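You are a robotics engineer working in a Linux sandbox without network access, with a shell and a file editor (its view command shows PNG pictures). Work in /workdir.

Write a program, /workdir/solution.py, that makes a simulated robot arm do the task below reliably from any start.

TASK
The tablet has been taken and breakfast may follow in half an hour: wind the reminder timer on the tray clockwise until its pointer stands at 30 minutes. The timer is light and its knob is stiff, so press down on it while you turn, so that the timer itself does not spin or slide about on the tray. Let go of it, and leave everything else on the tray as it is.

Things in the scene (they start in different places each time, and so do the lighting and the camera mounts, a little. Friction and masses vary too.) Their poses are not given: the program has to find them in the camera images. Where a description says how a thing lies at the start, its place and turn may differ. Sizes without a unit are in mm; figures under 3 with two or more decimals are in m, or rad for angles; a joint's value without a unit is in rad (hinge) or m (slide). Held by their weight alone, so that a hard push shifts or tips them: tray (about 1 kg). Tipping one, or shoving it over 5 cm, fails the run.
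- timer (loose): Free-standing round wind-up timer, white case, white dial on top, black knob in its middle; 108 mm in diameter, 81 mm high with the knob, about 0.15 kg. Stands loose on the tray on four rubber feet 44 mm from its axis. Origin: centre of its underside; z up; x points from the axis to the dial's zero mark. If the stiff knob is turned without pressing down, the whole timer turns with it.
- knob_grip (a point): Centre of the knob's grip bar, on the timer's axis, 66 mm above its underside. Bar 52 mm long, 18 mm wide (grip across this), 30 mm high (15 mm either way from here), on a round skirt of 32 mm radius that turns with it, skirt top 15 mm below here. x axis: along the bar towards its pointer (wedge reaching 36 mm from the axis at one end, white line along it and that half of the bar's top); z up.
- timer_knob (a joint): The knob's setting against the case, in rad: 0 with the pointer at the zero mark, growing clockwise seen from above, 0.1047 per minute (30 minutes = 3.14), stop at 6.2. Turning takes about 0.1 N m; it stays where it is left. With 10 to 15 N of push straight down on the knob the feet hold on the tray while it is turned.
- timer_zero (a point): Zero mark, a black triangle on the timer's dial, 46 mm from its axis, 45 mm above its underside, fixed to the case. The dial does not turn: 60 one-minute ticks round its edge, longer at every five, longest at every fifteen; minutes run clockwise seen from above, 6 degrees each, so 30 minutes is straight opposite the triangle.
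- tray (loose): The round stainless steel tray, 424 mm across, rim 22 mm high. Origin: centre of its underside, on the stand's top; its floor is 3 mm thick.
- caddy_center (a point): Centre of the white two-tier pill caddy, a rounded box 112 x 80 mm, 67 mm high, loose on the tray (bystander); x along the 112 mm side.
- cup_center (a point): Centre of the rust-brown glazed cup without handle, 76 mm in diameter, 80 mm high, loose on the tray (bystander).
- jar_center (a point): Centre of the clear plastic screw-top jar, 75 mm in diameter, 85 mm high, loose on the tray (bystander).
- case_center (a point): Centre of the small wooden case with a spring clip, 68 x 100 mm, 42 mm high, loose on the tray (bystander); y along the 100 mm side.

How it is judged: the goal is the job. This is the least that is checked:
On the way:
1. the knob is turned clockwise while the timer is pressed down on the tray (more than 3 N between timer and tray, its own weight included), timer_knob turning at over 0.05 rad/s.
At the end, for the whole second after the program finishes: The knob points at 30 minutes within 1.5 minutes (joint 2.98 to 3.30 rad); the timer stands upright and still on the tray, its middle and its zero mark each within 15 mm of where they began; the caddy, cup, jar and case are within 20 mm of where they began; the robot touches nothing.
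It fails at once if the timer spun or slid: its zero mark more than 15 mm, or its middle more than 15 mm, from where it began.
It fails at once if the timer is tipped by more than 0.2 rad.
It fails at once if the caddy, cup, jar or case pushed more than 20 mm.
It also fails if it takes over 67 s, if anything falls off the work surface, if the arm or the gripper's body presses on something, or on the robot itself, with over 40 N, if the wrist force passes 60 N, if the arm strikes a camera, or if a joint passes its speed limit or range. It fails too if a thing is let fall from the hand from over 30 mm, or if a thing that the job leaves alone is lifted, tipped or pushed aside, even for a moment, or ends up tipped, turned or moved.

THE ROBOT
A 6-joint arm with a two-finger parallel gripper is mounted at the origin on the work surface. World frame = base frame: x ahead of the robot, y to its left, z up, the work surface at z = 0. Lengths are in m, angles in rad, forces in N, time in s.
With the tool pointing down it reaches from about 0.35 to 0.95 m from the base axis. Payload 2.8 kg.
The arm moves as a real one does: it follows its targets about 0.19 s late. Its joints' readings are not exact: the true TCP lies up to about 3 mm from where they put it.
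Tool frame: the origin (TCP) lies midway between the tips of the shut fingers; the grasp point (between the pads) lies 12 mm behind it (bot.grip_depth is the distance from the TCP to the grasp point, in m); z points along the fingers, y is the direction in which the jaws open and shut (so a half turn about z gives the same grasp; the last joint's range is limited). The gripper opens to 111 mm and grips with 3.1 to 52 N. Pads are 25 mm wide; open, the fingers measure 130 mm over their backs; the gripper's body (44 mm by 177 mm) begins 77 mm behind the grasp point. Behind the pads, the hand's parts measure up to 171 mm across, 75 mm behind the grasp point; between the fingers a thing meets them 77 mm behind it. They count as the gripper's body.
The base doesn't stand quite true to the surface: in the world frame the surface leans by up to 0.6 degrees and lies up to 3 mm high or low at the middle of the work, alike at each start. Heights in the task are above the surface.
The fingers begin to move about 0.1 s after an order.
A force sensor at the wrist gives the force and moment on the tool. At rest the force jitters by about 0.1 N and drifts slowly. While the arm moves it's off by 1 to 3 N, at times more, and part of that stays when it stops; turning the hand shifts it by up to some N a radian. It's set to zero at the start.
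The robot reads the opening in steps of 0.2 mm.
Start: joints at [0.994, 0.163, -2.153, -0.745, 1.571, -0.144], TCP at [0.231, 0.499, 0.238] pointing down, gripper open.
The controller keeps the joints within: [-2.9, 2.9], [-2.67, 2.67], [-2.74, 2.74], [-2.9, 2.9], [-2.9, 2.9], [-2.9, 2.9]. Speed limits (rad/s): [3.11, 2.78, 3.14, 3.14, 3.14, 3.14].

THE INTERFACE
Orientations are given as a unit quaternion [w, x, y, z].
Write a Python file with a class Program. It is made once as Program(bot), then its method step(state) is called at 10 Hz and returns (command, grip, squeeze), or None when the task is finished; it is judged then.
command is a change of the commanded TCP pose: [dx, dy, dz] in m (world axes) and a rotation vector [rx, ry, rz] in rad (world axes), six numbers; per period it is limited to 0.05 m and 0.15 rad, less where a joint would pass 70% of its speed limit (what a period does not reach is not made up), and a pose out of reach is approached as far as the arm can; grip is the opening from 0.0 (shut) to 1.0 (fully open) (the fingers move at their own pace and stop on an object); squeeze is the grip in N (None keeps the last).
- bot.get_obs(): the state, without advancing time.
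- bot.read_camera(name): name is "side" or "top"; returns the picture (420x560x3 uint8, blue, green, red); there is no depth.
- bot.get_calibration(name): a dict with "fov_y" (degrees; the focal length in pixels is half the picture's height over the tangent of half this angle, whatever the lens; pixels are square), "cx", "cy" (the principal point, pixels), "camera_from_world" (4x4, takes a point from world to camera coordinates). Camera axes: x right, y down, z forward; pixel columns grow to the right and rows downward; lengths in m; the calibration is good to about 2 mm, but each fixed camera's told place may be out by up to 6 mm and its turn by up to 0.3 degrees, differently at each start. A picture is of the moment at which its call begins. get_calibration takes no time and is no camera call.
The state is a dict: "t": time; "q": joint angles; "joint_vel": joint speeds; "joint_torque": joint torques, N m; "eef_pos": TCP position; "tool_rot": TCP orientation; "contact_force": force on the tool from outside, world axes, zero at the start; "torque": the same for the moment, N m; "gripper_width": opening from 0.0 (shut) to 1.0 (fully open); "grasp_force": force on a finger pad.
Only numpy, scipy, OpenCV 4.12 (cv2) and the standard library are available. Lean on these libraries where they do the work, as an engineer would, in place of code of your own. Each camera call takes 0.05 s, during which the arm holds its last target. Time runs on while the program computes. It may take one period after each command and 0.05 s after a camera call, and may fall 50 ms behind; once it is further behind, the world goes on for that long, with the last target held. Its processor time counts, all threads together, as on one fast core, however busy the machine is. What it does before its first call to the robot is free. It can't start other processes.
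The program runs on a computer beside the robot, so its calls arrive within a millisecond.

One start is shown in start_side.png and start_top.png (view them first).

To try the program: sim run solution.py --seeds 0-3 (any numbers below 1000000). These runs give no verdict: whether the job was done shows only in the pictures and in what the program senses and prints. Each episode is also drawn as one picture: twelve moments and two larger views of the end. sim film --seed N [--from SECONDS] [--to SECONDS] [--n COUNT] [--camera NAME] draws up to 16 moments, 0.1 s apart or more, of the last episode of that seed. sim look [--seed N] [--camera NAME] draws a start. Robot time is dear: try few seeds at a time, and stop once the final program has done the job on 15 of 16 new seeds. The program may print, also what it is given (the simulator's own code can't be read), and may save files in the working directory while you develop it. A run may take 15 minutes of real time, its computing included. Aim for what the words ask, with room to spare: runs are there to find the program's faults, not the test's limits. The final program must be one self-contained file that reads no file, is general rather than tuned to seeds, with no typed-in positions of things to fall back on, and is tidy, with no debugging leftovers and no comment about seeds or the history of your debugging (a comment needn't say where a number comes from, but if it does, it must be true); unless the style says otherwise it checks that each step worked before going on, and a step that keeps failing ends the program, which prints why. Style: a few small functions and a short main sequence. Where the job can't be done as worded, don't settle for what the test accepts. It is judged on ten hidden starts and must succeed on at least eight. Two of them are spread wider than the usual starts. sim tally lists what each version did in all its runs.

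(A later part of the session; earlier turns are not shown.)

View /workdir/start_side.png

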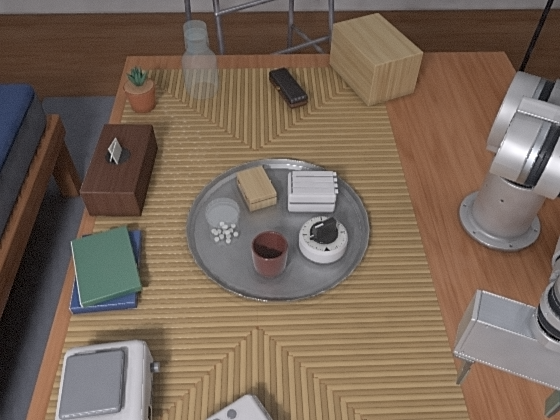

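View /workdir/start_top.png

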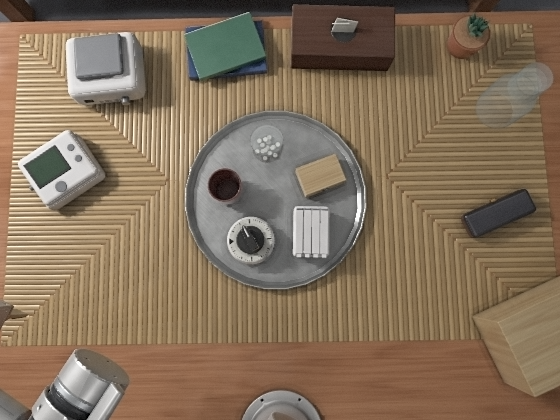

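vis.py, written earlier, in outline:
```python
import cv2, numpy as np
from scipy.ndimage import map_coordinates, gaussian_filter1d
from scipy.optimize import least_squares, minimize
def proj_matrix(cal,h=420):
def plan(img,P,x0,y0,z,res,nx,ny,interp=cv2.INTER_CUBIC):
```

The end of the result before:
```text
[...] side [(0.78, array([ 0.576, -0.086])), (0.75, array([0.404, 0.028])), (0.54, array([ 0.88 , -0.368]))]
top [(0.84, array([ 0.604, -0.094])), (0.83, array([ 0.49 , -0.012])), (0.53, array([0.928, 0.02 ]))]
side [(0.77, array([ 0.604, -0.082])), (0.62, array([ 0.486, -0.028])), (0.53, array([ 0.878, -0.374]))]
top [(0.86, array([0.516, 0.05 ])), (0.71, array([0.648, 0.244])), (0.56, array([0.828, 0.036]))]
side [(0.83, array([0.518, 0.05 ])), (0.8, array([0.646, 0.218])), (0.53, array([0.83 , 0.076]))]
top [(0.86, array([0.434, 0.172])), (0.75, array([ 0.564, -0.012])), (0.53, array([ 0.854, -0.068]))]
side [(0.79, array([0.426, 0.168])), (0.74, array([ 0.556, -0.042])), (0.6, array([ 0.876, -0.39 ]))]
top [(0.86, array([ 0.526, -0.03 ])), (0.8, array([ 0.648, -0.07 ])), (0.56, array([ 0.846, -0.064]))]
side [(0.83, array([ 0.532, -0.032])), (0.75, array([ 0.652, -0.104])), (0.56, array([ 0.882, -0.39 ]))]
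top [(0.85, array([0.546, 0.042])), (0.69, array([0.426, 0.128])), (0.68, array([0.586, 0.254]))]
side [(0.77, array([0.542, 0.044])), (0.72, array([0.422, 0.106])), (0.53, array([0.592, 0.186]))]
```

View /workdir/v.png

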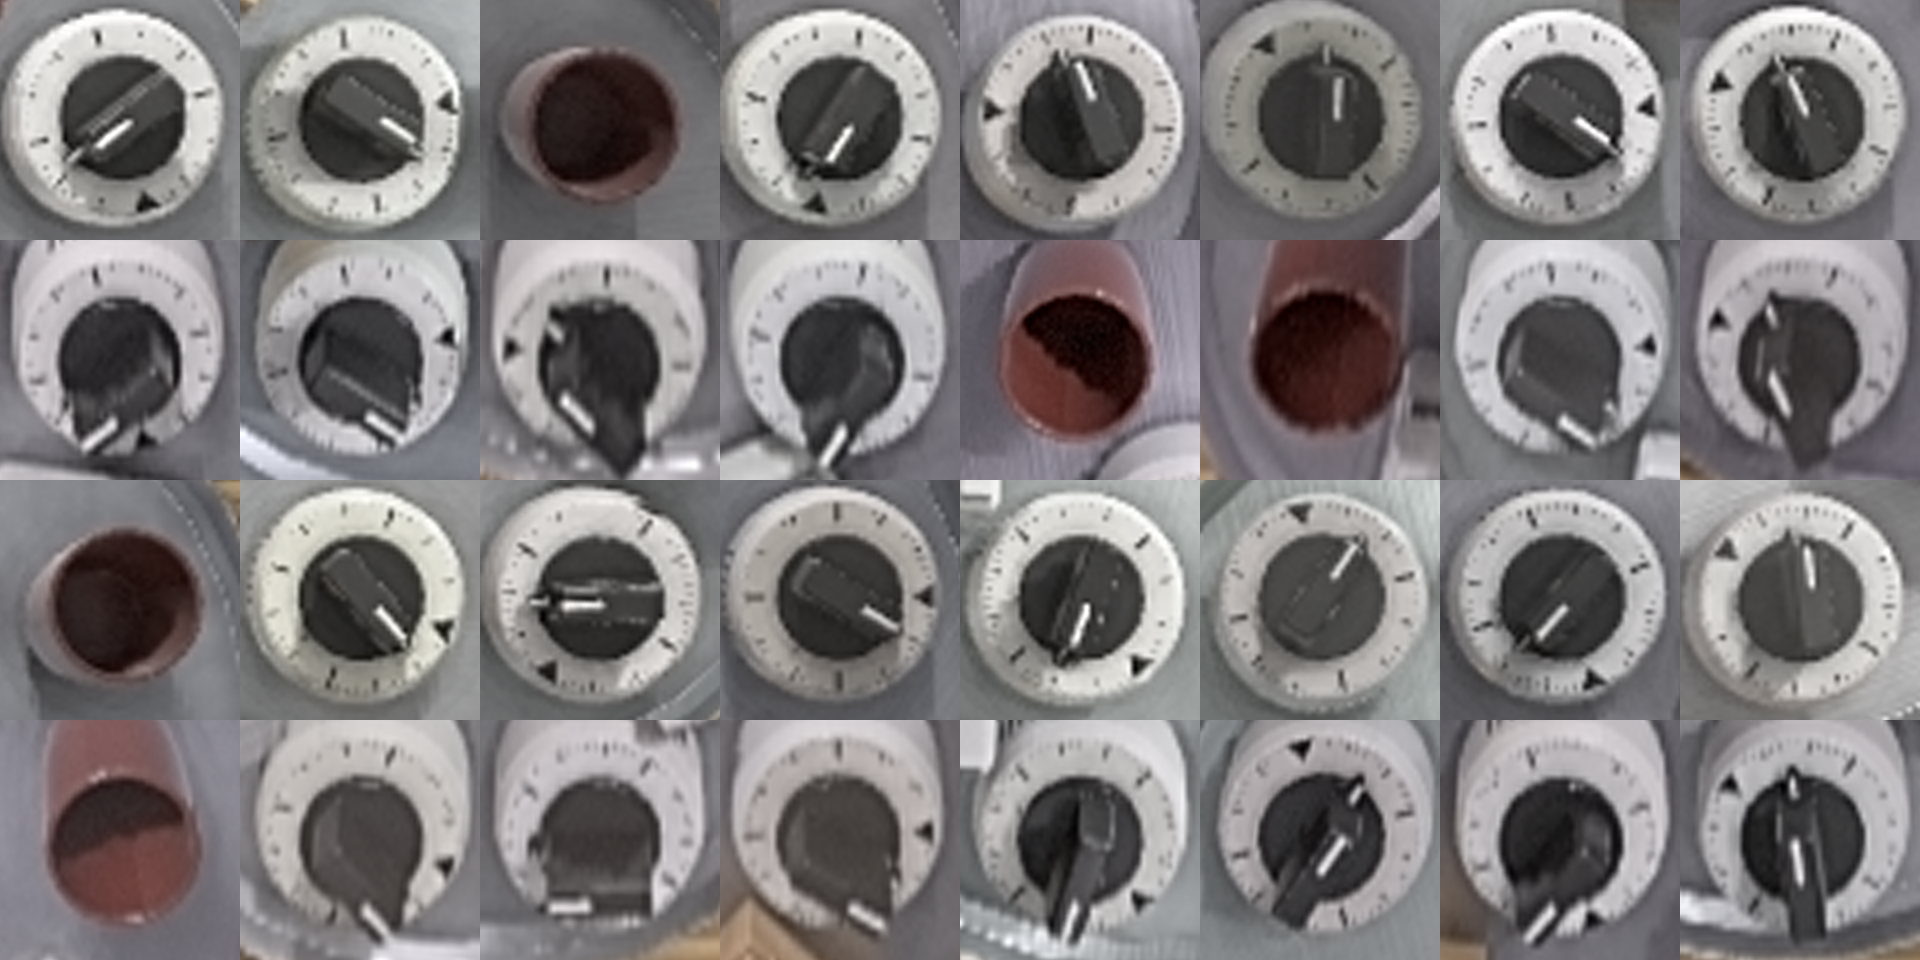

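```bash
cd /workdir; cat > vision_part.py <<'E'
import cv2
import numpy as np
from scipy.ndimage import gaussian_filter1d, map_coordinates, median_filter
from scipy.optimize import least_squares
from scipy.spatial.transform import Rotation

# Heights are above the work surface.
TRAY_FLOOR = 0.003
DIAL_Z = TRAY_FLOOR + 0.045
SKIRT_Z = TRAY_FLOOR + 0.051
BAR_TOP_Z = TRAY_FLOOR + 0.081
SKIRT_R = 0.032
ANGLES = np.radians(np.arange(0, 360, 0.5))


class Failure(Exception):
    """A step did not work; the message says why."""


def wrap(angle):
    return (angle + np.pi) % (2 * np.pi) - np.pi


def direction(angle):
    return np.stack([np.cos(angle), np.sin(angle)], axis=-1)


def take_view(bot, name):
    """A denoised picture and its 3x4 projection matrix."""
    image = np.mean([bot.read_camera(name) for _ in range(3)], axis=0, dtype=np.float32)
    cal = bot.get_calibration(name)
    f = image.shape[0] / 2 / np.tan(np.radians(cal["fov_y"]) / 2)
    lens = np.array([[f, 0, cal["cx"]], [0, f, cal["cy"]], [0, 0, 1]])
    return image, lens @ np.asarray(cal["camera_from_world"])[:3]


def polar(view, centre, z, radii):
    """Brightness on level circles round centre, indexed [angle, radius]."""
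    image, projection = view
    xy = centre + direction(ANGLES)[:, None] * radii[:, None]
    u, v, w = np.moveaxis(xy @ projection[:, :2].T + projection[:, 2:] @ [z, 1], -1, 0)
    return map_coordinates(image[..., 1], [v / w, u / w], order=1, mode="nearest")


def find_knob(view, centre, reach):
    """Rough place of the best colourless dark disc in a bright ring, within reach of centre."""
    image, projection = view
    cell, half = 0.002, 26
    corner = np.asarray(centre) - reach - half * cell
    size = 2 * (round(reach / cell) + half) + 1
    grid = np.array([[cell, 0, corner[0]], [0, cell, corner[1]], [0, 0, DIAL_Z], [0, 0, 1]])
    plan = cv2.warpPerspective(image, projection @ grid, (size, size),
                               flags=cv2.INTER_LINEAR | cv2.WARP_INVERSE_MAP,
                               borderMode=cv2.BORDER_REPLICATE)
    blue, green, red = cv2.split(plan)
    r = cell * np.hypot(*np.mgrid[-half:half + 1, -half:half + 1])
    match = cv2.matchTemplate(green, np.float32(r > SKIRT_R), cv2.TM_CCOEFF_NORMED,
                              mask=np.float32(r < half * cell))
    tint = cv2.blur(np.abs(red - blue) / (red + blue + 10), (2 * half, 2 * half))
    score = np.nan_to_num(match, posinf=0, neginf=0) - 2 * tint[half:-half, half:-half]
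    _, best, _, cell_xy = cv2.minMaxLoc(score)
    print(round(best,2),end=' ');cv2.circle(score,cell_xy,25,0,-1);print(round(score.max(),2),end=' | ')
    if best < 0.5:
        raise Failure("the timer is not to be seen")
    return corner + cell * (np.array(cell_xy) + half)


def fit_skirt(view, centre):
    """Centre of the circle on which the black skirt meets the white dial."""
    radii = np.linspace(SKIRT_R - 0.009, SKIRT_R + 0.009, 73)
    for _ in range(2):
        rays = polar(view, centre, (DIAL_Z + SKIRT_Z) / 2, radii)
        edge = radii[gaussian_filter1d(rays, 4, axis=1, order=1).argmax(axis=1)]
        points = centre + direction(ANGLES) * edge[:, None]
        centre = least_squares(lambda c: np.linalg.norm(points - c, axis=1) - SKIRT_R,
                               centre, loss="cauchy", f_scale=0.001).x
    return centre


def peak_angle(profile, what):
    """Angle of the one clear peak in a profile over ANGLES."""
    profile = gaussian_filter1d(profile - np.median(profile), 6, mode="wrap")
    offset = wrap(ANGLES - ANGLES[profile.argmax()])
    near = np.abs(offset) < 0.35
    print(what, round(profile[~near].max()/profile.max(),2),end=' ')
    weight = np.clip(profile - profile.max() / 2, 0, None) * near
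    return ANGLES[profile.argmax()] + np.average(offset, weights=weight)


def read_zero(view, centre):
    ring = polar(view, centre, DIAL_Z, np.linspace(0.042, 0.048, 7)).mean(axis=1)
    return peak_angle(1 - ring / median_filter(ring, 81, mode="wrap"), "zero mark")


def read_pointer(view, centre):
    line = polar(view, centre, BAR_TOP_Z, np.linspace(0.008, 0.022, 15))
    return peak_angle(np.percentile(line, 30, axis=1), "pointer")
E
cat > tv.py <<'E'
from vision_part import *
import pickle,glob,time
class B:
    def __init__(s,d): s.d=d;s.i=0
    def read_camera(s,n): s.i+=1; return s.d[n]['img'][s.i%4]
    def get_calibration(s,n): return s.d[n]['cal']
tiles=[];D=[]
from vis import plan
for f in sorted(glob.glob('data/*.pkl')):
    b=B(pickle.load(open(f,'rb')));t=time.process_time()
    v=take_view(b,'top');c=fit_skirt(v,find_knob(v,(0.6,0),0.45));z=read_zero(v,c);p=read_pointer(v,c)
    s=take_view(b,'side');c2=fit_skirt(s,find_knob(s,c,0.03));z2=read_zero(s,c2)
    t=time.process_time()-t
    # side pointer near top's
    line=polar(s,c2,BAR_TOP_Z,np.linspace(.008,.022,15));pr=np.percentile(line,30,axis=1)*(np.abs(wrap(ANGLES-p))<.3)
    p2=ANGLES[gaussian_filter1d(pr,4,mode='wrap').argmax()]
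    print(np.round((c2-c)*1e3,1),'dz %.1f dp %.1f min %.1f t %.2f'%(np.degrees(wrap(z2-z)),np.degrees(wrap(p2-p)),wrap(z-p)/.1047,t));D.append(c2-c)
    col=[]
    for vv,cc in((v,c),(s,c2)):
        a=np.clip(plan(vv[0],vv[1],cc[0]-.06,cc[1]-.06,BAR_TOP_Z,.0005,240,240),0,255).astype(np.uint8)
        q=lambda xy:tuple(np.round((120+xy/.0005)*16).astype(int))
        cv2.line(a,q(np.zeros(2)),q(direction(p)*.05),(0,0,255),1,cv2.LINE_AA,4)
        cv2.line(a,q(np.zeros(2)),q(-direction(p)*.026),(0,255,0),1,cv2.LINE_AA,4)
        col.append(a[::-1])
    tiles.append(np.vstack(col))
print(np.mean(D,0),np.std(D,0))
cv2.imwrite('v.png',np.vstack([np.hstack(tiles[:8]),np.hstack(tiles[8:16])]))
E
python3 tv.py
```

View /workdir/v.png

```text
0.82 0.62 | zero mark 0.32 pointer 0.16 0.8 0.01 | zero mark 0.46 [-7.6  4.6] dz 1.6 dp 0.9 min 11.4 t 0.07
0.83 0.55 | zero mark 0.49 pointer 0.13 0.82 0.0 | zero mark 0.73 [ 3.8 -7.5] dz 0.8 dp 0.0 min 7.5 t 0.06
0.82 0.67 | zero mark 0.36 pointer 0.07 0.72 0.0 | zero mark 0.34 [ 2.7 12.8] dz 0.1 dp 0.4 min 6.8 t 0.06
0.84 0.66 | zero mark 0.38 pointer 0.13 0.82 0.0 | zero mark 0.49 [-0.6  3.5] dz -2.7 dp 0.2 min 3.1 t 0.06
0.81 0.55 | zero mark 0.31 pointer 0.12 0.74 0.0 | zero mark 0.33 [1.3 1.7] dz -0.9 dp 1.3 min 10.9 t 0.06
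0.83 0.65 | zero mark 0.32 pointer 0.1 0.75 0.0 | zero mark 0.75 [1.3 6.9] dz -0.5 dp 0.0 min 6.5 t 0.06
0.85 0.63 | zero mark 0.35 pointer 0.09 0.8 0.0 | zero mark 0.68 [3.4 4.7] dz 0.5 dp -1.3 min 6.8 t 0.06
0.83 0.64 | zero mark 0.21 pointer 0.1 0.72 0.0 | zero mark 0.28 [6.7 6.1] dz 0.3 dp 0.9 min 7.3 t 0.06
0.78 0.63 | zero mark 0.37 pointer 0.18 0.72 0.0 | zero mark 0.31 [-4.4 -4.3] dz 0.4 dp 0.2 min 6.2 t 0.06
0.8 0.61 | zero mark 0.32 pointer 0.1 0.77 0.0 | zero mark 0.84 [11.9 -0.4] dz 0.5 dp -0.2 min 4.7 t 0.06
0.81 0.64 | zero mark 0.38 pointer 0.18 0.76 0.0 | zero mark 0.54 [-4.5 13.1] dz 66.0 dp 2.0 min 8.9 t 0.06
0.8 0.72 | zero mark 0.38 pointer 0.08 0.7 0.0 | zero mark 0.91 [-0.5 11.7] dz 1.4 dp 1.8 min 5.3 t 0.06
0.85 0.52 | zero mark 0.36 pointer 0.03 0.83 0.0 | zero mark 0.95 [ 1.7 -0. ] dz 0.9 dp 1.7 min 10.2 t 0.06
0.84 0.67 | zero mark 0.39 pointer 0.04 0.79 0.0 | zero mark 0.33 [-7.8 -3.5] dz -0.2 dp -0.8 min 8.1 t 0.06
0.85 0.61 | zero mark 0.33 pointer 0.12 0.82 0.0 | zero mark 0.78 [ 5.5 -3.4] dz 0.9 dp 1.0 min 10.3 t 0.06
0.83 0.69 | zero mark 0.45 pointer 0.08 0.76 0.0 | zero mark 0.37 [-3.   2.8] dz -0.8 dp 1.0 min 8.2 t 0.06
[0.00061567 0.0030398 ] [0.00510271 0.00598678]
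```

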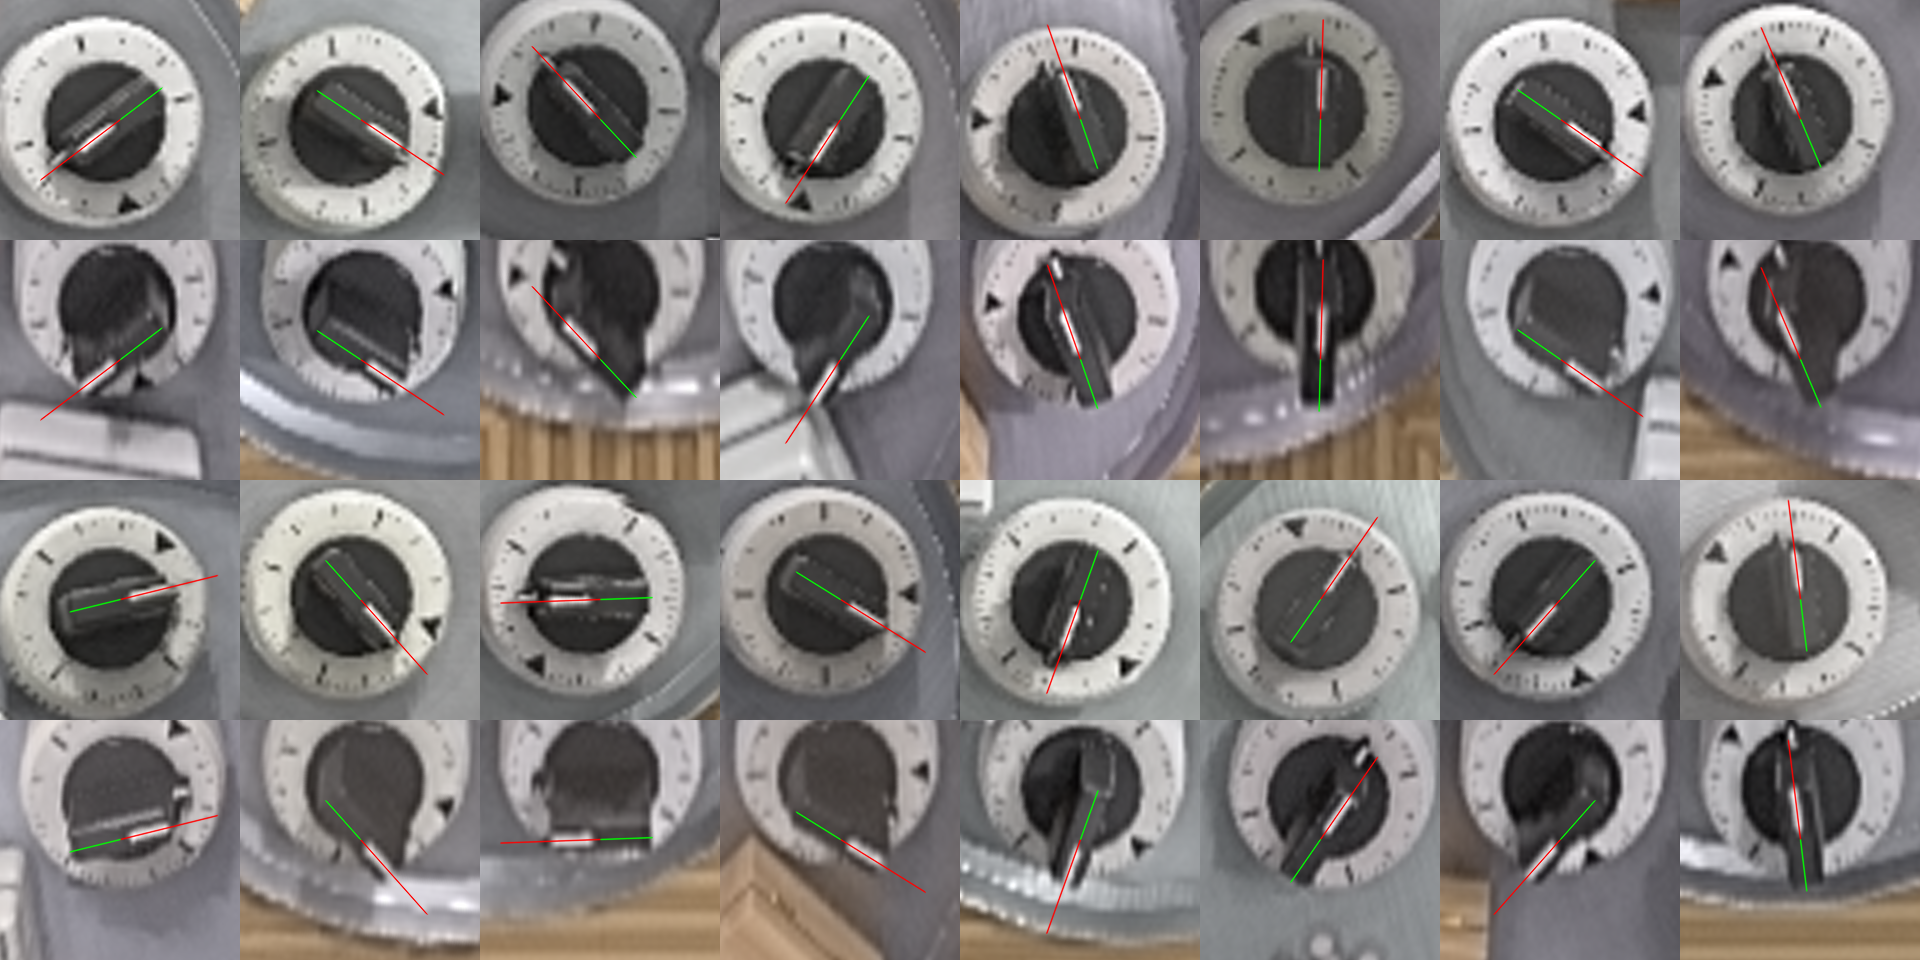

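```bash
cd /workdir; sed -i 's/(red + blue + 10), (2 \* half, 2 \* half))/(red + blue + 10), (half, half))/' vision_part.py; python3 tv.py | cut -c1-60
cat > exp1.py <<'E'
class Arm:
    def __init__(s,bot):
        s.st=bot.get_obs(); s.pos=s.st['eef_pos'].copy(); s.rot=Rotation.from_quat(s.st['tool_rot'],scalar_first=True)
        m=s.rot.as_matrix(); s.yaw=np.arctan2(m[1,0],m[0,0]); s.width=0.111; s.sq=5.; s.tag=''
    def send(s,pos=None,yaw=None):
        pos=s.pos if pos is None else np.array(pos); yaw=s.yaw if yaw is None else yaw
        rot=Rotation.from_euler('xz',[np.pi,yaw])
        cmd=np.r_[pos-s.pos,(rot*s.rot.inv()).as_rotvec()]
        s.pos,s.yaw,s.rot=pos,yaw,rot
        st=s.st=yield cmd,s.width/.111,s.sq
        LOG.append(np.r_[st['t'],s.pos,s.yaw,s.width,st['eef_pos'],st['contact_force'],st['torque'],st['gripper_width']*.111,st['grasp_force'],st['q'][5]]);TAG.append(s.tag)
    def wait(s,n):
        F=[]
        for _ in range(n):
            yield from s.send(); F.append(s.st['contact_force'])
        return np.mean(F,0)
    def move(s,pos,yaw=None,v=.25,w=1.0):
        yaw=s.yaw if yaw is None else yaw
        p0,y0=s.pos.copy(),s.yaw; pos=np.array(pos)
        n=int(np.ceil(max(np.linalg.norm(pos-p0)/v,abs(yaw-y0)/w,.3)*10*1.57))
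        for i in range(1,n+1):
            a=(1-np.cos(np.pi*i/n))/2
            yield from s.send(p0+a*(pos-p0),y0+a*(yaw-y0))
LOG=[];TAG=[]
def main(bot):
    v=take_view(bot,'top');c=fit_skirt(v,find_knob(v,(0.6,0),0.45));z=read_zero(v,c);p=read_pointer(v,c)
    sv=take_view(bot,'side');c2=fit_skirt(sv,find_knob(sv,c,0.03));print(c,c2,z,p)
    c=(c+c2)/2
    a=Arm(bot);home=a.pos.copy()
    q1=a.st['q'][0]+np.arctan2(c[1],c[0])-np.arctan2(home[1],home[0])
    q6=(q1-p+2.75)%np.pi-2.75; yaw=q1-q6
    yl=yaw-np.pi/2 if q6<0 else yaw+np.pi/2
    a.width=0.002;a.tag='travel'
    yield from a.move([*c,home[2]],yl)
    yield from a.move([*c,BAR_TOP_Z+.015]);yield from a.wait(5)
    f0=yield from a.wait(4);a.tag='touch'
    while a.st['contact_force'][2]-f0[2]<2.5 and a.pos[2]>BAR_TOP_Z-.015:
        yield from a.send(a.pos-[0,0,.0008])
    top=a.st['eef_pos'][2];print('top',top)
    yield from a.wait(6)
    a.tag='up';yield from a.move([*c,top+.006]);a.width=.08;yield from a.wait(8)
    yield from a.move([*c,top-.008]);yield from a.wait(5)
    for size,yy,nxt in((.052,yl,.044),(.018,yaw,None)):
        a.tag='base';f0=yield from a.wait(5);a.tag='probe';ax=direction(yy-np.pi/2)
        while a.width>size-.004:
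            a.width-=.001;yield from a.send()
            f=(a.st['contact_force']-f0)[:2]@ax
            if abs(f)>.45 or a.st['grasp_force']>1:break
        w=a.st['gripper_width']*.111;print('probe',w,f)
        a.tag='hold';yield from a.wait(5)
        c=c-np.sign(f)*ax*(w-size)/2
        a.tag='open';a.width=w+.012;yield from a.wait(4)
        if nxt:
            yield from a.move([*c,top+.008]);a.width=nxt
            yield from a.move([*c,top+.008],yaw);yield from a.move([*c,top-.012]);yield from a.wait(5)
    a.tag='down';yield from a.move([*c,top-.012]);yield from a.move([*c,top-.027]);yield from a.wait(4)
    f0=yield from a.wait(4);a.tag='grip'
    for w in np.arange(a.width,.012,-.002):
        a.width=w;yield from a.send()
    a.width=0;a.sq=30;yield from a.wait(8)
    turn=(p-z-np.pi)%(2*np.pi);print('turn',turn,q6)
    a.tag='press'
    def nz(): return np.clip((a.st['contact_force'][2]-f0[2]-12.5)*2e-5,-.0003,.0003)
    for i in range(30): yield from a.send(a.pos+[0,0,nz()])
    a.tag='turn';y0=a.yaw;n=60;turn=min(turn,2.8-a.st['q'][5])
    for i in range(1,n+1):
        if a.st['contact_force'][2]-f0[2]<6: print('lost');break
        yield from a.send(a.pos+[0,0,nz()],y0-turn*(1-np.cos(np.pi*i/n))/2)
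    a.tag='end';yield from a.wait(5)
    a.width=.04;yield from a.wait(10)
    yield from a.move([*c,home[2]]);yield from a.move(home);yield from a.wait(3)
    v=take_view(bot,'top');c3=fit_skirt(v,find_knob(v,(0.6,0),0.45));z3=read_zero(v,c3);p3=read_pointer(v,c3)
    print(c3,z3,p3,(z3-p3)%(2*np.pi))
    import pickle,time;pickle.dump((LOG,TAG),open('/workdir/log.pkl','wb'))
class Program:
    def __init__(s,bot): s.g=main(bot);s.first=True
    def step(s,st):
        try:
            r=s.g.send(None if s.first else st);s.first=False;return r
        except StopIteration: return None
E
cat vision_part.py exp1.py > e.py; sim run e.py --seeds 0
cat > pl.py <<'E'
import pickle,numpy as np,sys
L,T=pickle.load(open('log.pkl','rb'))
for l,t in zip(L,T):
    if t=='travel' and l[3]>.11: continue
    print('%-6s %.1f cz %.1f e[%.1f %.1f %.1f] yaw %.2f w %.1f/%.1f gf %.1f F[%.2f %.2f %.2f] M[%.3f %.3f %.3f]'%(t,l[0],l[3]*1e3,*(l[6:9]-l[1:4])*1e3,l[4],l[5]*1e3,l[15]*1e3,l[16],*l[9:15]))
E
python3 pl.py > o.txt; head -150 o.txt
```

```bash
cd /workdir; tail -n +151 o.txt | head -240; ls pics
```

```text
0.82 0.47 | zero mark 0.32 pointer 0.16 0.8 0.0 | zero mark 
0.82 0.53 | zero mark 0.49 pointer 0.13 0.82 0.0 | zero mark
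0.83 0.46 | zero mark 0.36 pointer 0.07 0.72 0.0 | zero mark
0.83 0.48 | zero mark 0.38 pointer 0.13 0.82 0.0 | zero mark
0.82 0.46 | zero mark 0.31 pointer 0.12 0.75 0.0 | zero mark
0.84 0.54 | zero mark 0.32 pointer 0.1 0.75 0.0 | zero mark 
0.84 0.48 | zero mark 0.35 pointer 0.09 0.81 0.0 | zero mark
0.83 0.48 | zero mark 0.21 pointer 0.1 0.7 0.0 | zero mark 0
0.79 0.48 | zero mark 0.37 pointer 0.18 0.73 0.0 | zero mark
0.79 0.47 | zero mark 0.32 pointer 0.1 0.74 0.0 | zero mark 
0.8 0.52 | zero mark 0.38 pointer 0.18 0.73 0.0 | zero mark 
0.8 0.62 | zero mark 0.38 pointer 0.08 0.68 0.0 | zero mark 
0.85 0.55 | zero mark 0.36 pointer 0.03 0.83 0.0 | zero mark
0.84 0.61 | zero mark 0.39 pointer 0.04 0.79 0.0 | zero mark
0.86 0.43 | zero mark 0.33 pointer 0.12 0.83 0.0 | zero mark
0.82 0.69 | zero mark 0.45 pointer 0.08 0.77 0.0 | zero mark
[0.00061562 0.00303965] [0.00510268 0.00598705]
seed 0: ran (42.05 s)
  peaks (forces smoothed over 0.04 s; joint_speed as a share of its limit): {'wrist_N': 20.27, 'joint_speed': 0.31}
  printed:
    0.82 0.47 | zero mark 0.32 pointer 0.16 0.8 0.0 | [0.60502854 0.03091616] [0.59744789 0.03547191] 4.985252544397825 3.7895609794956773
    top 0.08080369724627037
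    probe 0.07406168889689978 -0.520675310504328
    probe 0.025203082191780822 1.5871920416614886
    turn 1.9459010886876458 -0.7373180446991432
    0.86 0.47 | zero mark 0.3 pointer 0.11 [0.59907599 0.02871152] 4.865751110222382 1.855547036249561 3.0102040739728206
seed 0 drawn, picture: /workdir/pics/film_17_0.png
1 run
travel 4.9 cz 103.2 e[3.1 0.4 29.7] yaw -0.92 w 2.0/2.0 gf 0.0 F[1.05 -1.73 0.30] M[-0.039 -0.010 -0.015]
travel 5.0 cz 99.0 e[2.3 0.4 16.3] yaw -0.92 w 2.0/2.0 gf 0.0 F[1.21 -1.55 -0.45] M[-0.023 0.017 -0.011]
travel 5.1 cz 99.0 e[1.6 0.4 5.4] yaw -0.92 w 2.0/2.0 gf 0.0 F[-0.85 -0.53 -1.67] M[-0.022 -0.013 -0.006]
travel 5.2 cz 99.0 e[1.1 0.3 1.7] yaw -0.92 w 2.0/2.0 gf 0.0 F[-0.16 -1.29 -0.67] M[-0.035 0.018 -0.003]
travel 5.3 cz 99.0 e[1.3 0.2 2.1] yaw -0.92 w 2.0/2.0 gf 0.0 F[0.37 -0.82 -0.05] M[-0.019 -0.000 -0.020]
travel 5.4 cz 99.0 e[1.2 0.2 2.1] yaw -0.92 w 2.0/2.0 gf 0.0 F[-0.12 -0.45 -0.29] M[-0.023 0.010 -0.002]
travel 5.5 cz 99.0 e[1.0 0.2 2.0] yaw -0.92 w 2.0/2.0 gf 0.0 F[-0.13 -0.91 -0.17] M[-0.027 0.013 -0.001]
travel 5.6 cz 99.0 e[0.8 0.2 2.0] yaw -0.92 w 2.0/2.0 gf 0.0 F[-0.02 -1.04 -0.07] M[-0.007 0.013 -0.007]
travel 5.7 cz 99.0 e[0.7 0.2 1.8] yaw -0.92 w 2.0/2.0 gf 0.0 F[-0.04 -0.80 0.17] M[-0.032 0.021 -0.004]
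travel 5.8 cz 99.0 e[0.4 0.2 1.0] yaw -0.92 w 2.0/2.0 gf 0.0 F[0.33 -0.69 -0.04] M[-0.027 -0.003 -0.021]
travel 5.9 cz 99.0 e[0.2 0.2 0.6] yaw -0.92 w 2.0/2.0 gf 0.0 F[0.27 -0.85 0.13] M[-0.038 -0.007 0.008]
touch  6.0 cz 98.2 e[0.2 0.2 1.2] yaw -0.92 w 2.0/2.0 gf 0.0 F[0.63 -0.59 0.18] M[-0.033 0.005 -0.018]
touch  6.1 cz 97.4 e[0.3 0.2 2.0] yaw -0.92 w 2.0/2.0 gf 0.0 F[0.41 -0.24 0.23] M[-0.013 0.002 0.004]
touch  6.2 cz 96.6 e[0.3 0.2 2.1] yaw -0.92 w 2.0/2.0 gf 0.0 F[0.31 -0.63 0.13] M[-0.032 0.015 -0.019]
touch  6.3 cz 95.8 e[0.3 0.2 2.0] yaw -0.92 w 2.0/2.0 gf 0.0 F[-0.06 -0.99 -0.13] M[-0.026 -0.005 -0.013]
touch  6.4 cz 95.0 e[0.2 0.2 1.9] yaw -0.92 w 2.0/2.0 gf 0.0 F[0.22 -0.71 -0.29] M[-0.029 -0.006 -0.020]
touch  6.5 cz 94.2 e[0.2 0.2 1.9] yaw -0.92 w 2.0/2.0 gf 0.0 F[-0.04 -0.57 -0.02] M[-0.024 -0.003 -0.005]
touch  6.6 cz 93.4 e[0.2 0.3 2.0] yaw -0.92 w 2.0/2.0 gf 0.0 F[0.10 -0.85 0.04] M[-0.019 0.005 -0.010]
touch  6.7 cz 92.6 e[0.2 0.3 2.0] yaw -0.92 w 2.0/2.0 gf 0.0 F[0.66 -0.51 0.27] M[-0.020 -0.000 0.002]
touch  6.8 cz 91.8 e[0.2 0.2 2.0] yaw -0.92 w 2.0/2.0 gf 0.0 F[-0.05 -0.59 0.07] M[-0.006 0.005 0.002]
touch  6.9 cz 91.0 e[0.2 0.2 2.0] yaw -0.92 w 2.0/2.0 gf 0.0 F[-0.26 -0.62 0.66] M[-0.024 -0.001 -0.006]
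touch  7.0 cz 90.2 e[0.2 0.3 2.0] yaw -0.92 w 2.0/2.0 gf 0.0 F[-0.00 -0.25 0.11] M[-0.022 0.001 0.012]
touch  7.1 cz 89.4 e[0.2 0.2 2.0] yaw -0.92 w 2.0/2.0 gf 0.0 F[0.10 -0.27 0.24] M[-0.021 0.007 -0.017]
touch  7.2 cz 88.6 e[0.2 0.2 2.0] yaw -0.92 w 2.0/2.0 gf 0.0 F[0.01 -0.33 0.03] M[-0.018 -0.006 0.004]
touch  7.3 cz 87.8 e[0.2 0.2 2.0] yaw -0.92 w 2.0/2.0 gf 0.0 F[0.24 -0.57 -0.16] M[-0.032 0.006 -0.012]
touch  7.4 cz 87.0 e[0.2 0.3 2.0] yaw -0.92 w 2.0/2.0 gf 0.0 F[0.21 -0.64 0.34] M[-0.032 -0.004 0.002]
touch  7.5 cz 86.2 e[0.2 0.2 2.0] yaw -0.92 w 2.0/2.0 gf 0.0 F[0.35 -0.81 0.06] M[-0.036 -0.006 -0.013]
touch  7.6 cz 85.4 e[0.2 0.2 2.0] yaw -0.92 w 2.0/2.0 gf 0.0 F[0.41 -0.55 -0.18] M[-0.040 -0.002 -0.006]
touch  7.7 cz 84.6 e[0.2 0.2 2.0] yaw -0.92 w 2.0/2.0 gf 0.0 F[0.35 -0.42 -0.21] M[-0.017 -0.011 -0.015]
touch  7.8 cz 83.8 e[0.2 0.2 2.0] yaw -0.92 w 2.0/2.0 gf 0.0 F[0.69 -0.12 -0.07] M[0.014 -0.026 -0.022]
touch  7.9 cz 83.0 e[0.3 0.3 2.0] yaw -0.92 w 2.0/2.0 gf 0.0 F[0.35 -0.15 0.15] M[-0.010 -0.007 -0.006]
touch  8.0 cz 82.2 e[0.2 0.3 2.0] yaw -0.92 w 2.0/2.0 gf 0.0 F[0.11 -0.62 0.03] M[-0.014 -0.007 -0.005]
touch  8.1 cz 81.4 e[0.2 0.3 2.0] yaw -0.92 w 2.0/2.0 gf 0.0 F[0.59 -0.24 0.33] M[-0.030 -0.022 0.004]
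touch  8.2 cz 80.6 e[0.2 0.3 2.0] yaw -0.92 w 2.0/2.0 gf 0.0 F[0.18 -0.51 0.11] M[-0.029 -0.007 -0.006]
touch  8.3 cz 79.8 e[0.2 0.3 2.0] yaw -0.92 w 2.0/2.0 gf 0.0 F[0.49 -0.77 0.11] M[-0.022 0.000 -0.002]
touch  8.4 cz 79.0 e[0.2 0.4 2.0] yaw -0.92 w 2.0/2.0 gf 0.0 F[0.07 -0.88 0.47] M[-0.017 -0.001 0.004]
touch  8.5 cz 78.2 e[0.7 0.4 2.6] yaw -0.92 w 2.0/2.0 gf 5.8 F[-5.01 0.29 11.84] M[0.137 1.131 -0.011]
touch  8.6 cz 78.2 e[1.2 0.3 2.6] yaw -0.92 w 2.0/2.0 gf 7.8 F[-6.64 -0.12 15.65] M[0.091 1.444 -0.025]
touch  8.7 cz 78.2 e[1.4 0.3 2.5] yaw -0.92 w 2.0/2.0 gf 9.1 F[-7.34 -1.19 18.40] M[-0.163 1.581 -0.041]
touch  8.8 cz 78.2 e[1.5 0.3 2.5] yaw -0.92 w 2.0/2.0 gf 9.4 F[-7.60 -0.87 18.81] M[-0.092 1.634 -0.038]
touch  8.9 cz 78.2 e[1.6 0.3 2.5] yaw -0.92 w 2.0/2.0 gf 9.2 F[-7.81 -0.76 18.43] M[-0.075 1.631 -0.032]
touch  9.0 cz 78.2 e[1.5 0.3 2.5] yaw -0.92 w 2.0/2.0 gf 9.3 F[-7.75 -0.74 18.62] M[-0.090 1.646 -0.038]
touch  9.1 cz 78.2 e[1.6 0.3 2.5] yaw -0.92 w 2.0/2.0 gf 9.3 F[-7.77 -0.53 18.71] M[-0.079 1.651 -0.040]
up     9.2 cz 79.0 e[1.5 0.3 1.7] yaw -0.92 w 2.0/2.0 gf 9.3 F[-7.77 -0.73 18.60] M[-0.088 1.670 -0.046]
up     9.3 cz 81.2 e[1.6 0.3 -0.5] yaw -0.92 w 2.0/2.0 gf 9.3 F[-7.70 -0.80 18.70] M[-0.090 1.641 -0.051]
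up     9.4 cz 83.8 e[1.5 0.3 -3.1] yaw -0.92 w 2.0/2.0 gf 9.3 F[-7.55 -0.82 18.63] M[-0.087 1.649 -0.039]
up     9.5 cz 86.0 e[1.5 0.3 -5.1] yaw -0.92 w 2.0/2.0 gf 5.2 F[-4.68 -0.67 10.62] M[-0.047 1.001 -0.029]
up     9.6 cz 86.8 e[0.3 0.4 -5.7] yaw -0.92 w 2.0/2.0 gf 0.0 F[0.91 -1.26 0.83] M[-0.036 -0.006 -0.017]
up     9.7 cz 86.8 e[-0.3 0.5 -4.1] yaw -0.92 w 80.0/2.0 gf 0.0 F[0.24 -0.87 -0.21] M[-0.024 -0.002 -0.033]
up     9.8 cz 86.8 e[-0.1 0.5 -1.7] yaw -0.92 w 80.0/9.5 gf 0.0 F[0.17 -0.64 0.03] M[-0.032 -0.003 -0.019]
up     9.9 cz 86.8 e[-0.0 0.4 -0.3] yaw -0.92 w 80.0/21.4 gf 0.0 F[-0.12 -0.52 -0.07] M[-0.025 -0.007 -0.011]
up     10.0 cz 86.8 e[-0.1 0.4 -0.0] yaw -0.92 w 80.0/33.6 gf 0.0 F[0.27 -0.85 0.03] M[-0.040 -0.007 -0.014]
up     10.1 cz 86.8 e[-0.2 0.4 -0.1] yaw -0.92 w 80.0/45.8 gf 0.0 F[0.15 -0.94 0.16] M[-0.037 0.001 -0.023]
up     10.2 cz 86.8 e[-0.3 0.5 -0.0] yaw -0.92 w 80.0/58.1 gf 0.0 F[0.16 -0.85 0.06] M[-0.025 0.000 -0.017]
up     10.3 cz 86.8 e[-0.3 0.5 0.1] yaw -0.92 w 80.0/70.5 gf 0.0 F[0.26 -1.02 0.23] M[-0.044 -0.011 -0.007]
up     10.4 cz 86.8 e[-0.3 0.4 0.2] yaw -0.92 w 80.0/78.7 gf 0.0 F[0.15 -0.79 0.10] M[-0.032 -0.005 -0.020]
up     10.5 cz 85.5 e[-0.3 0.4 1.6] yaw -0.92 w 80.0/79.8 gf 0.0 F[0.28 -0.71 0.21] M[-0.036 -0.008 -0.008]
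up     10.6 cz 82.0 e[-0.3 0.5 5.0] yaw -0.92 w 80.0/80.0 gf 0.0 F[0.49 -0.74 0.35] M[-0.035 -0.009 -0.006]
up     10.7 cz 77.6 e[-0.3 0.4 9.2] yaw -0.92 w 80.0/80.0 gf 0.0 F[0.55 -0.96 0.47] M[-0.014 0.024 -0.014]
up     10.8 cz 74.1 e[0.7 0.4 10.7] yaw -0.92 w 80.0/80.0 gf 0.0 F[-0.60 -1.62 0.65] M[-0.012 -0.025 0.001]
up     10.9 cz 72.8 e[0.5 0.4 6.6] yaw -0.92 w 80.0/80.0 gf 0.0 F[1.01 -1.18 -0.18] M[-0.014 0.002 -0.011]
up     11.0 cz 72.8 e[-0.1 0.4 1.9] yaw -0.92 w 80.0/80.0 gf 0.0 F[0.59 -0.80 -0.88] M[-0.013 -0.005 -0.013]
up     11.1 cz 72.8 e[-0.0 0.4 0.4] yaw -0.92 w 80.0/80.0 gf 0.0 F[0.17 -1.18 -0.37] M[-0.020 -0.001 0.000]
up     11.2 cz 72.8 e[0.4 0.4 0.7] yaw -0.92 w 80.0/80.0 gf 0.0 F[-0.08 -0.50 -0.33] M[-0.026 -0.004 -0.001]
up     11.3 cz 72.8 e[0.6 0.4 0.9] yaw -0.92 w 80.0/80.0 gf 0.0 F[-0.11 -0.91 -0.10] M[-0.044 -0.004 -0.025]
up     11.4 cz 72.8 e[0.6 0.4 0.9] yaw -0.92 w 80.0/80.0 gf 0.0 F[-0.19 -0.87 -0.05] M[-0.020 0.012 -0.008]
base   11.5 cz 72.8 e[0.6 0.4 0.9] yaw -0.92 w 80.0/80.0 gf 0.0 F[-0.18 -0.62 -0.53] M[-0.040 0.013 -0.008]
base   11.6 cz 72.8 e[0.7 0.4 1.0] yaw -0.92 w 80.0/80.0 gf 0.0 F[-0.19 -0.74 -0.32] M[-0.023 0.012 -0.015]
base   11.7 cz 72.8 e[0.7 0.4 1.0] yaw -0.92 w 80.0/80.0 gf 0.0 F[-0.10 -0.79 -0.50] M[-0.032 0.003 -0.015]
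base   11.8 cz 72.8 e[0.7 0.4 1.0] yaw -0.92 w 80.0/80.0 gf 0.0 F[0.14 -0.65 -0.15] M[-0.021 0.007 -0.016]
base   11.9 cz 72.8 e[0.7 0.4 1.0] yaw -0.92 w 80.0/80.0 gf 0.0 F[0.07 -0.76 -0.40] M[-0.026 0.007 0.002]
probe  12.0 cz 72.8 e[0.7 0.4 1.0] yaw -0.92 w 79.0/80.0 gf 0.0 F[-0.03 -0.67 -0.20] M[-0.026 0.010 -0.005]
probe  12.1 cz 72.8 e[0.7 0.4 1.0] yaw -0.92 w 78.0/79.1 gf 0.0 F[-0.09 -0.87 -0.46] M[-0.038 0.015 -0.010]
probe  12.2 cz 72.8 e[0.7 0.4 1.0] yaw -0.92 w 77.0/78.0 gf 0.0 F[0.11 -0.69 -0.20] M[-0.046 0.005 -0.003]
probe  12.3 cz 72.8 e[0.7 0.4 1.0] yaw -0.92 w 76.0/77.2 gf 0.0 F[-0.13 -0.60 -0.44] M[-0.032 0.020 -0.009]
probe  12.4 cz 72.8 e[0.7 0.4 1.0] yaw -0.92 w 75.0/76.1 gf 0.0 F[-0.07 -0.65 -0.16] M[-0.028 -0.004 -0.017]
probe  12.5 cz 72.8 e[0.7 0.4 1.0] yaw -0.92 w 74.0/75.2 gf 0.0 F[0.13 -0.76 -0.13] M[-0.030 0.003 -0.007]
probe  12.6 cz 72.8 e[0.5 0.4 0.9] yaw -0.92 w 73.0/74.1 gf 0.0 F[0.39 -0.43 0.14] M[-0.025 0.017 -0.029]
hold   12.7 cz 72.8 e[-0.0 0.4 0.5] yaw -0.92 w 73.0/73.2 gf 0.0 F[0.07 -0.77 -0.34] M[-0.045 0.007 -0.005]
hold   12.8 cz 72.8 e[-0.1 0.5 0.5] yaw -0.92 w 73.0/73.0 gf 0.0 F[0.08 -0.54 -0.10] M[-0.028 0.005 0.018]
hold   12.9 cz 72.8 e[-0.0 0.4 0.6] yaw -0.92 w 73.0/73.0 gf 0.0 F[0.17 -0.48 -0.08] M[-0.016 0.011 -0.001]
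hold   13.0 cz 72.8 e[-0.0 0.4 0.6] yaw -0.92 w 73.0/73.0 gf 0.0 F[0.17 -0.70 -0.32] M[-0.036 -0.009 -0.010]
hold   13.1 cz 72.8 e[-0.0 0.4 0.5] yaw -0.92 w 73.0/73.0 gf 0.0 F[0.13 -0.66 -0.47] M[-0.023 -0.003 -0.021]
open   13.2 cz 72.8 e[-0.1 0.4 0.5] yaw -0.92 w 86.1/73.0 gf 0.0 F[0.20 -0.59 -0.11] M[-0.028 0.004 0.005]
open   13.3 cz 72.8 e[-0.1 0.4 0.5] yaw -0.92 w 86.1/80.7 gf 0.0 F[0.07 -0.84 -0.55] M[-0.022 -0.006 -0.015]
open   13.4 cz 72.8 e[-0.0 0.4 0.6] yaw -0.92 w 86.1/85.3 gf 0.0 F[0.02 -0.68 -0.19] M[-0.026 -0.002 -0.019]
open   13.5 cz 72.8 e[-0.0 0.4 0.6] yaw -0.92 w 86.1/86.0 gf 0.0 F[0.19 -0.71 -0.25] M[-0.042 0.003 -0.020]
open   13.6 cz 74.3 e[0.8 1.1 -1.0] yaw -0.92 w 86.1/86.0 gf 0.0 F[-0.04 -0.77 -0.17] M[-0.012 0.010 -0.009]
open   13.7 cz 78.3 e[2.5 2.7 -5.3] yaw -0.92 w 86.1/86.0 gf 0.0 F[0.33 -0.45 -0.13] M[0.001 -0.007 -0.020]
open   13.8 cz 83.3 e[3.1 3.6 -10.9] yaw -0.92 w 86.1/86.0 gf 0.0 F[-0.20 -1.28 -0.16] M[-0.020 0.007 -0.002]
open   13.9 cz 87.3 e[3.5 3.4 -10.8] yaw -0.92 w 86.1/86.0 gf 0.0 F[-0.60 -1.09 -0.12] M[-0.010 0.005 0.009]
open   14.0 cz 88.8 e[2.9 2.2 -5.5] yaw -0.92 w 86.1/86.0 gf 0.0 F[-0.18 0.04 1.15] M[-0.026 0.008 -0.004]
open   14.1 cz 88.8 e[2.2 0.8 -0.1] yaw -0.92 w 44.0/86.0 gf 0.0 F[-0.26 -0.27 1.24] M[-0.018 0.009 -0.019]
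open   14.2 cz 88.8 e[1.4 0.3 1.4] yaw -0.90 w 44.0/78.5 gf 0.0 F[0.25 -0.51 0.11] M[-0.032 -0.004 -0.009]
open   14.3 cz 88.8 e[0.6 0.2 0.9] yaw -0.87 w 44.0/66.8 gf 0.0 F[0.20 -0.29 -0.06] M[-0.008 0.008 -0.017]
open   14.4 cz 88.8 e[0.4 0.2 0.7] yaw -0.83 w 44.0/54.4 gf 0.0 F[0.66 -1.45 -0.35] M[-0.022 -0.001 -0.000]
open   14.5 cz 88.8 e[0.3 0.3 0.6] yaw -0.77 w 44.0/45.5 gf 0.0 F[0.53 -0.07 0.35] M[-0.030 -0.005 -0.002]
open   14.6 cz 88.8 e[0.3 0.3 0.6] yaw -0.71 w 44.0/44.2 gf 0.0 F[0.23 -0.23 -0.11] M[-0.031 -0.012 -0.017]
open   14.7 cz 88.8 e[0.2 0.3 0.6] yaw -0.64 w 44.0/44.0 gf 0.0 F[0.40 -0.47 -0.65] M[-0.002 -0.013 -0.023]
open   14.8 cz 88.8 e[0.2 0.3 0.6] yaw -0.56 w 44.0/44.0 gf 0.0 F[0.20 -0.67 0.51] M[-0.015 -0.016 -0.003]
open   14.9 cz 88.8 e[0.2 0.3 0.5] yaw -0.47 w 44.0/44.0 gf 0.0 F[-0.44 -1.11 -0.69] M[-0.023 0.001 -0.012]
open   15.0 cz 88.8 e[0.1 0.3 0.5] yaw -0.38 w 44.0/44.0 gf 0.0 F[-0.26 -1.00 -0.63] M[-0.017 -0.005 -0.004]
open   15.1 cz 88.8 e[0.1 0.3 0.4] yaw -0.28 w 44.0/44.0 gf 0.0 F[-0.05 0.70 0.79] M[-0.017 -0.012 0.005]
open   15.2 cz 88.8 e[0.0 0.3 0.4] yaw -0.19 w 44.0/44.0 gf 0.0 F[0.58 -0.86 -0.19] M[-0.022 0.010 0.002]
open   15.3 cz 88.8 e[0.1 0.3 0.4] yaw -0.09 w 44.0/44.0 gf 0.0 F[-0.20 -0.48 -0.59] M[-0.016 -0.009 -0.025]
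open   15.4 cz 88.8 e[0.0 0.3 0.4] yaw 0.01 w 44.0/44.0 gf 0.0 F[0.46 -0.66 0.65] M[-0.006 -0.004 -0.017]
open   15.5 cz 88.8 e[0.0 0.3 0.4] yaw 0.11 w 44.0/44.0 gf 0.0 F[0.61 -0.80 0.73] M[0.002 -0.011 -0.001]
open   15.6 cz 88.8 e[-0.0 0.3 0.4] yaw 0.20 w 44.0/44.0 gf 0.0 F[1.25 -1.05 0.17] M[-0.003 -0.012 0.000]
open   15.7 cz 88.8 e[0.0 0.3 0.4] yaw 0.28 w 44.0/44.0 gf 0.0 F[0.53 -0.10 0.20] M[0.002 -0.018 0.016]
open   15.8 cz 88.8 e[0.0 0.3 0.4] yaw 0.36 w 44.0/44.0 gf 0.0 F[0.54 0.50 -0.13] M[-0.021 -0.005 -0.010]
open   15.9 cz 88.8 e[0.0 0.3 0.4] yaw 0.44 w 44.0/44.0 gf 0.0 F[0.82 0.14 -0.49] M[-0.001 -0.005 -0.004]
open   16.0 cz 88.8 e[-0.0 0.3 0.4] yaw 0.50 w 44.0/44.0 gf 0.0 F[0.10 0.00 0.69] M[-0.017 -0.022 -0.002]
open   16.1 cz 88.8 e[0.0 0.3 0.4] yaw 0.55 w 44.0/44.0 gf 0.0 F[0.91 -0.01 -0.09] M[0.015 -0.009 0.012]
open   16.2 cz 88.8 e[-0.0 0.3 0.4] yaw 0.59 w 44.0/44.0 gf 0.0 F[0.25 -0.65 -0.87] M[-0.011 -0.013 -0.010]
open   16.3 cz 88.8 e[0.0 0.3 0.4] yaw 0.62 w 44.0/44.0 gf 0.0 F[0.40 -0.70 -0.39] M[-0.011 0.010 -0.015]
open   16.4 cz 88.8 e[-0.0 0.3 0.4] yaw 0.64 w 44.0/44.0 gf 0.0 F[-0.74 -0.61 0.12] M[-0.000 -0.015 0.018]
open   16.5 cz 88.8 e[-0.0 0.3 0.4] yaw 0.65 w 44.0/44.0 gf 0.0 F[0.47 0.21 -0.19] M[0.006 -0.019 -0.005]
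open   16.6 cz 86.9 e[-0.0 0.3 2.3] yaw 0.65 w 44.0/44.0 gf 0.0 F[0.15 0.24 -0.03] M[0.039 -0.011 0.007]
open   16.7 cz 81.9 e[0.0 -0.3 7.3] yaw 0.65 w 44.0/44.0 gf 0.0 F[-0.11 0.07 -0.30] M[-0.025 0.006 -0.007]
open   16.8 cz 75.7 e[0.6 -0.3 12.8] yaw 0.65 w 44.0/44.0 gf 0.0 F[0.38 0.30 0.26] M[-0.001 0.018 -0.002]
open   16.9 cz 70.7 e[1.2 -0.2 13.2] yaw 0.65 w 44.0/44.0 gf 0.0 F[1.54 0.12 0.47] M[-0.006 -0.024 -0.008]
open   17.0 cz 68.8 e[-0.2 -0.1 7.0] yaw 0.65 w 44.0/44.0 gf 0.0 F[0.03 -0.32 -0.14] M[-0.016 -0.005 0.007]
open   17.1 cz 68.8 e[-0.9 0.1 1.4] yaw 0.65 w 44.0/44.0 gf 0.0 F[0.69 0.30 0.38] M[0.007 0.011 0.001]
open   17.2 cz 68.8 e[-0.7 0.1 -0.1] yaw 0.65 w 44.0/44.0 gf 0.0 F[0.21 -0.28 -0.25] M[-0.017 0.010 0.009]
open   17.3 cz 68.8 e[-0.2 0.1 0.3] yaw 0.65 w 44.0/44.0 gf 0.0 F[-0.27 -0.15 -0.07] M[-0.027 -0.012 0.001]
open   17.4 cz 68.8 e[-0.0 0.1 0.5] yaw 0.65 w 44.0/44.0 gf 0.0 F[-0.20 -0.23 -0.01] M[-0.007 -0.005 0.005]
open   17.5 cz 68.8 e[0.0 0.0 0.5] yaw 0.65 w 44.0/44.0 gf 0.0 F[-0.14 -0.33 -0.13] M[-0.016 0.005 0.011]
base   17.6 cz 68.8 e[0.1 0.0 0.6] yaw 0.65 w 44.0/44.0 gf 0.0 F[-0.03 -0.47 -0.42] M[-0.011 -0.010 0.011]
base   17.7 cz 68.8 e[0.1 0.1 0.6] yaw 0.65 w 44.0/44.0 gf 0.0 F[0.00 -0.28 -0.29] M[-0.013 -0.003 0.001]
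base   17.8 cz 68.8 e[0.1 0.1 0.6] yaw 0.65 w 44.0/44.0 gf 0.0 F[-0.04 -0.00 -0.25] M[-0.031 0.004 -0.001]
base   17.9 cz 68.8 e[0.1 0.0 0.6] yaw 0.65 w 44.0/44.0 gf 0.0 F[-0.12 -0.20 -0.16] M[-0.027 0.027 0.002]
base   18.0 cz 68.8 e[0.1 0.0 0.6] yaw 0.65 w 44.0/44.0 gf 0.0 F[0.07 -0.11 -0.10] M[-0.005 -0.005 -0.001]
probe  18.1 cz 68.8 e[0.1 0.0 0.6] yaw 0.65 w 43.0/44.0 gf 0.0 F[0.09 -0.40 -0.36] M[-0.023 -0.010 0.012]
probe  18.2 cz 68.8 e[0.1 0.0 0.6] yaw 0.65 w 42.0/43.1 gf 0.0 F[-0.04 -0.20 -0.35] M[-0.010 0.001 -0.008]
probe  18.3 cz 68.8 e[0.1 0.0 0.6] yaw 0.65 w 41.0/42.2 gf 0.0 F[0.24 -0.37 -0.20] M[-0.009 0.001 -0.004]
probe  18.4 cz 68.8 e[0.1 0.0 0.6] yaw 0.65 w 40.0/41.1 gf 0.0 F[0.13 -0.28 -0.33] M[-0.016 -0.006 -0.008]
probe  18.5 cz 68.8 e[0.1 0.1 0.6] yaw 0.65 w 39.0/40.2 gf 0.0 F[-0.12 -0.49 -0.18] M[-0.020 -0.002 0.007]
probe  18.6 cz 68.8 e[0.1 0.0 0.6] yaw 0.65 w 38.0/39.1 gf 0.0 F[-0.28 -0.28 -0.02] M[-0.011 0.011 -0.001]
probe  18.7 cz 68.8 e[0.2 0.0 0.6] yaw 0.65 w 37.0/38.2 gf 0.0 F[0.11 -0.33 -0.31] M[-0.027 -0.009 -0.003]
probe  18.8 cz 68.8 e[0.1 0.0 0.6] yaw 0.65 w 36.0/37.1 gf 0.0 F[-0.07 -0.33 -0.60] M[-0.008 0.014 0.012]
probe  18.9 cz 68.8 e[0.1 0.0 0.6] yaw 0.65 w 35.0/36.0 gf 0.0 F[-0.08 -0.33 -0.40] M[-0.006 0.001 0.002]
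probe  19.0 cz 68.8 e[0.1 0.1 0.6] yaw 0.65 w 34.0/35.2 gf 0.0 F[-0.19 -0.56 -0.19] M[-0.031 -0.009 -0.012]
probe  19.1 cz 68.8 e[0.2 0.0 0.6] yaw 0.65 w 33.0/34.0 gf 0.0 F[0.12 -0.27 -0.28] M[-0.025 0.003 0.006]
probe  19.2 cz 68.8 e[0.1 0.1 0.6] yaw 0.65 w 32.0/33.2 gf 0.0 F[0.11 -0.47 -0.24] M[-0.032 0.006 0.007]
probe  19.3 cz 68.8 e[0.1 0.0 0.6] yaw 0.65 w 31.0/32.1 gf 0.0 F[-0.20 -0.33 -0.22] M[-0.008 0.002 0.028]
probe  19.4 cz 68.8 e[0.1 0.0 0.6] yaw 0.65 w 30.0/31.2 gf 0.0 F[-0.20 -0.53 -0.23] M[-0.018 0.008 0.005]
probe  19.5 cz 68.8 e[0.1 0.0 0.6] yaw 0.65 w 29.0/30.1 gf 0.0 F[-0.15 -0.31 -0.22] M[-0.015 0.005 0.003]
probe  19.6 cz 68.8 e[0.1 0.0 0.6] yaw 0.65 w 28.0/29.2 gf 0.0 F[0.05 -0.27 -0.17] M[-0.020 -0.003 -0.012]
probe  19.7 cz 68.8 e[0.1 0.0 0.6] yaw 0.65 w 27.0/28.1 gf 0.0 F[0.08 -0.27 -0.61] M[-0.009 0.003 -0.000]
probe  19.8 cz 68.8 e[0.1 0.0 0.6] yaw 0.65 w 26.0/27.2 gf 0.0 F[0.02 0.04 -0.21] M[-0.005 0.011 -0.014]
```

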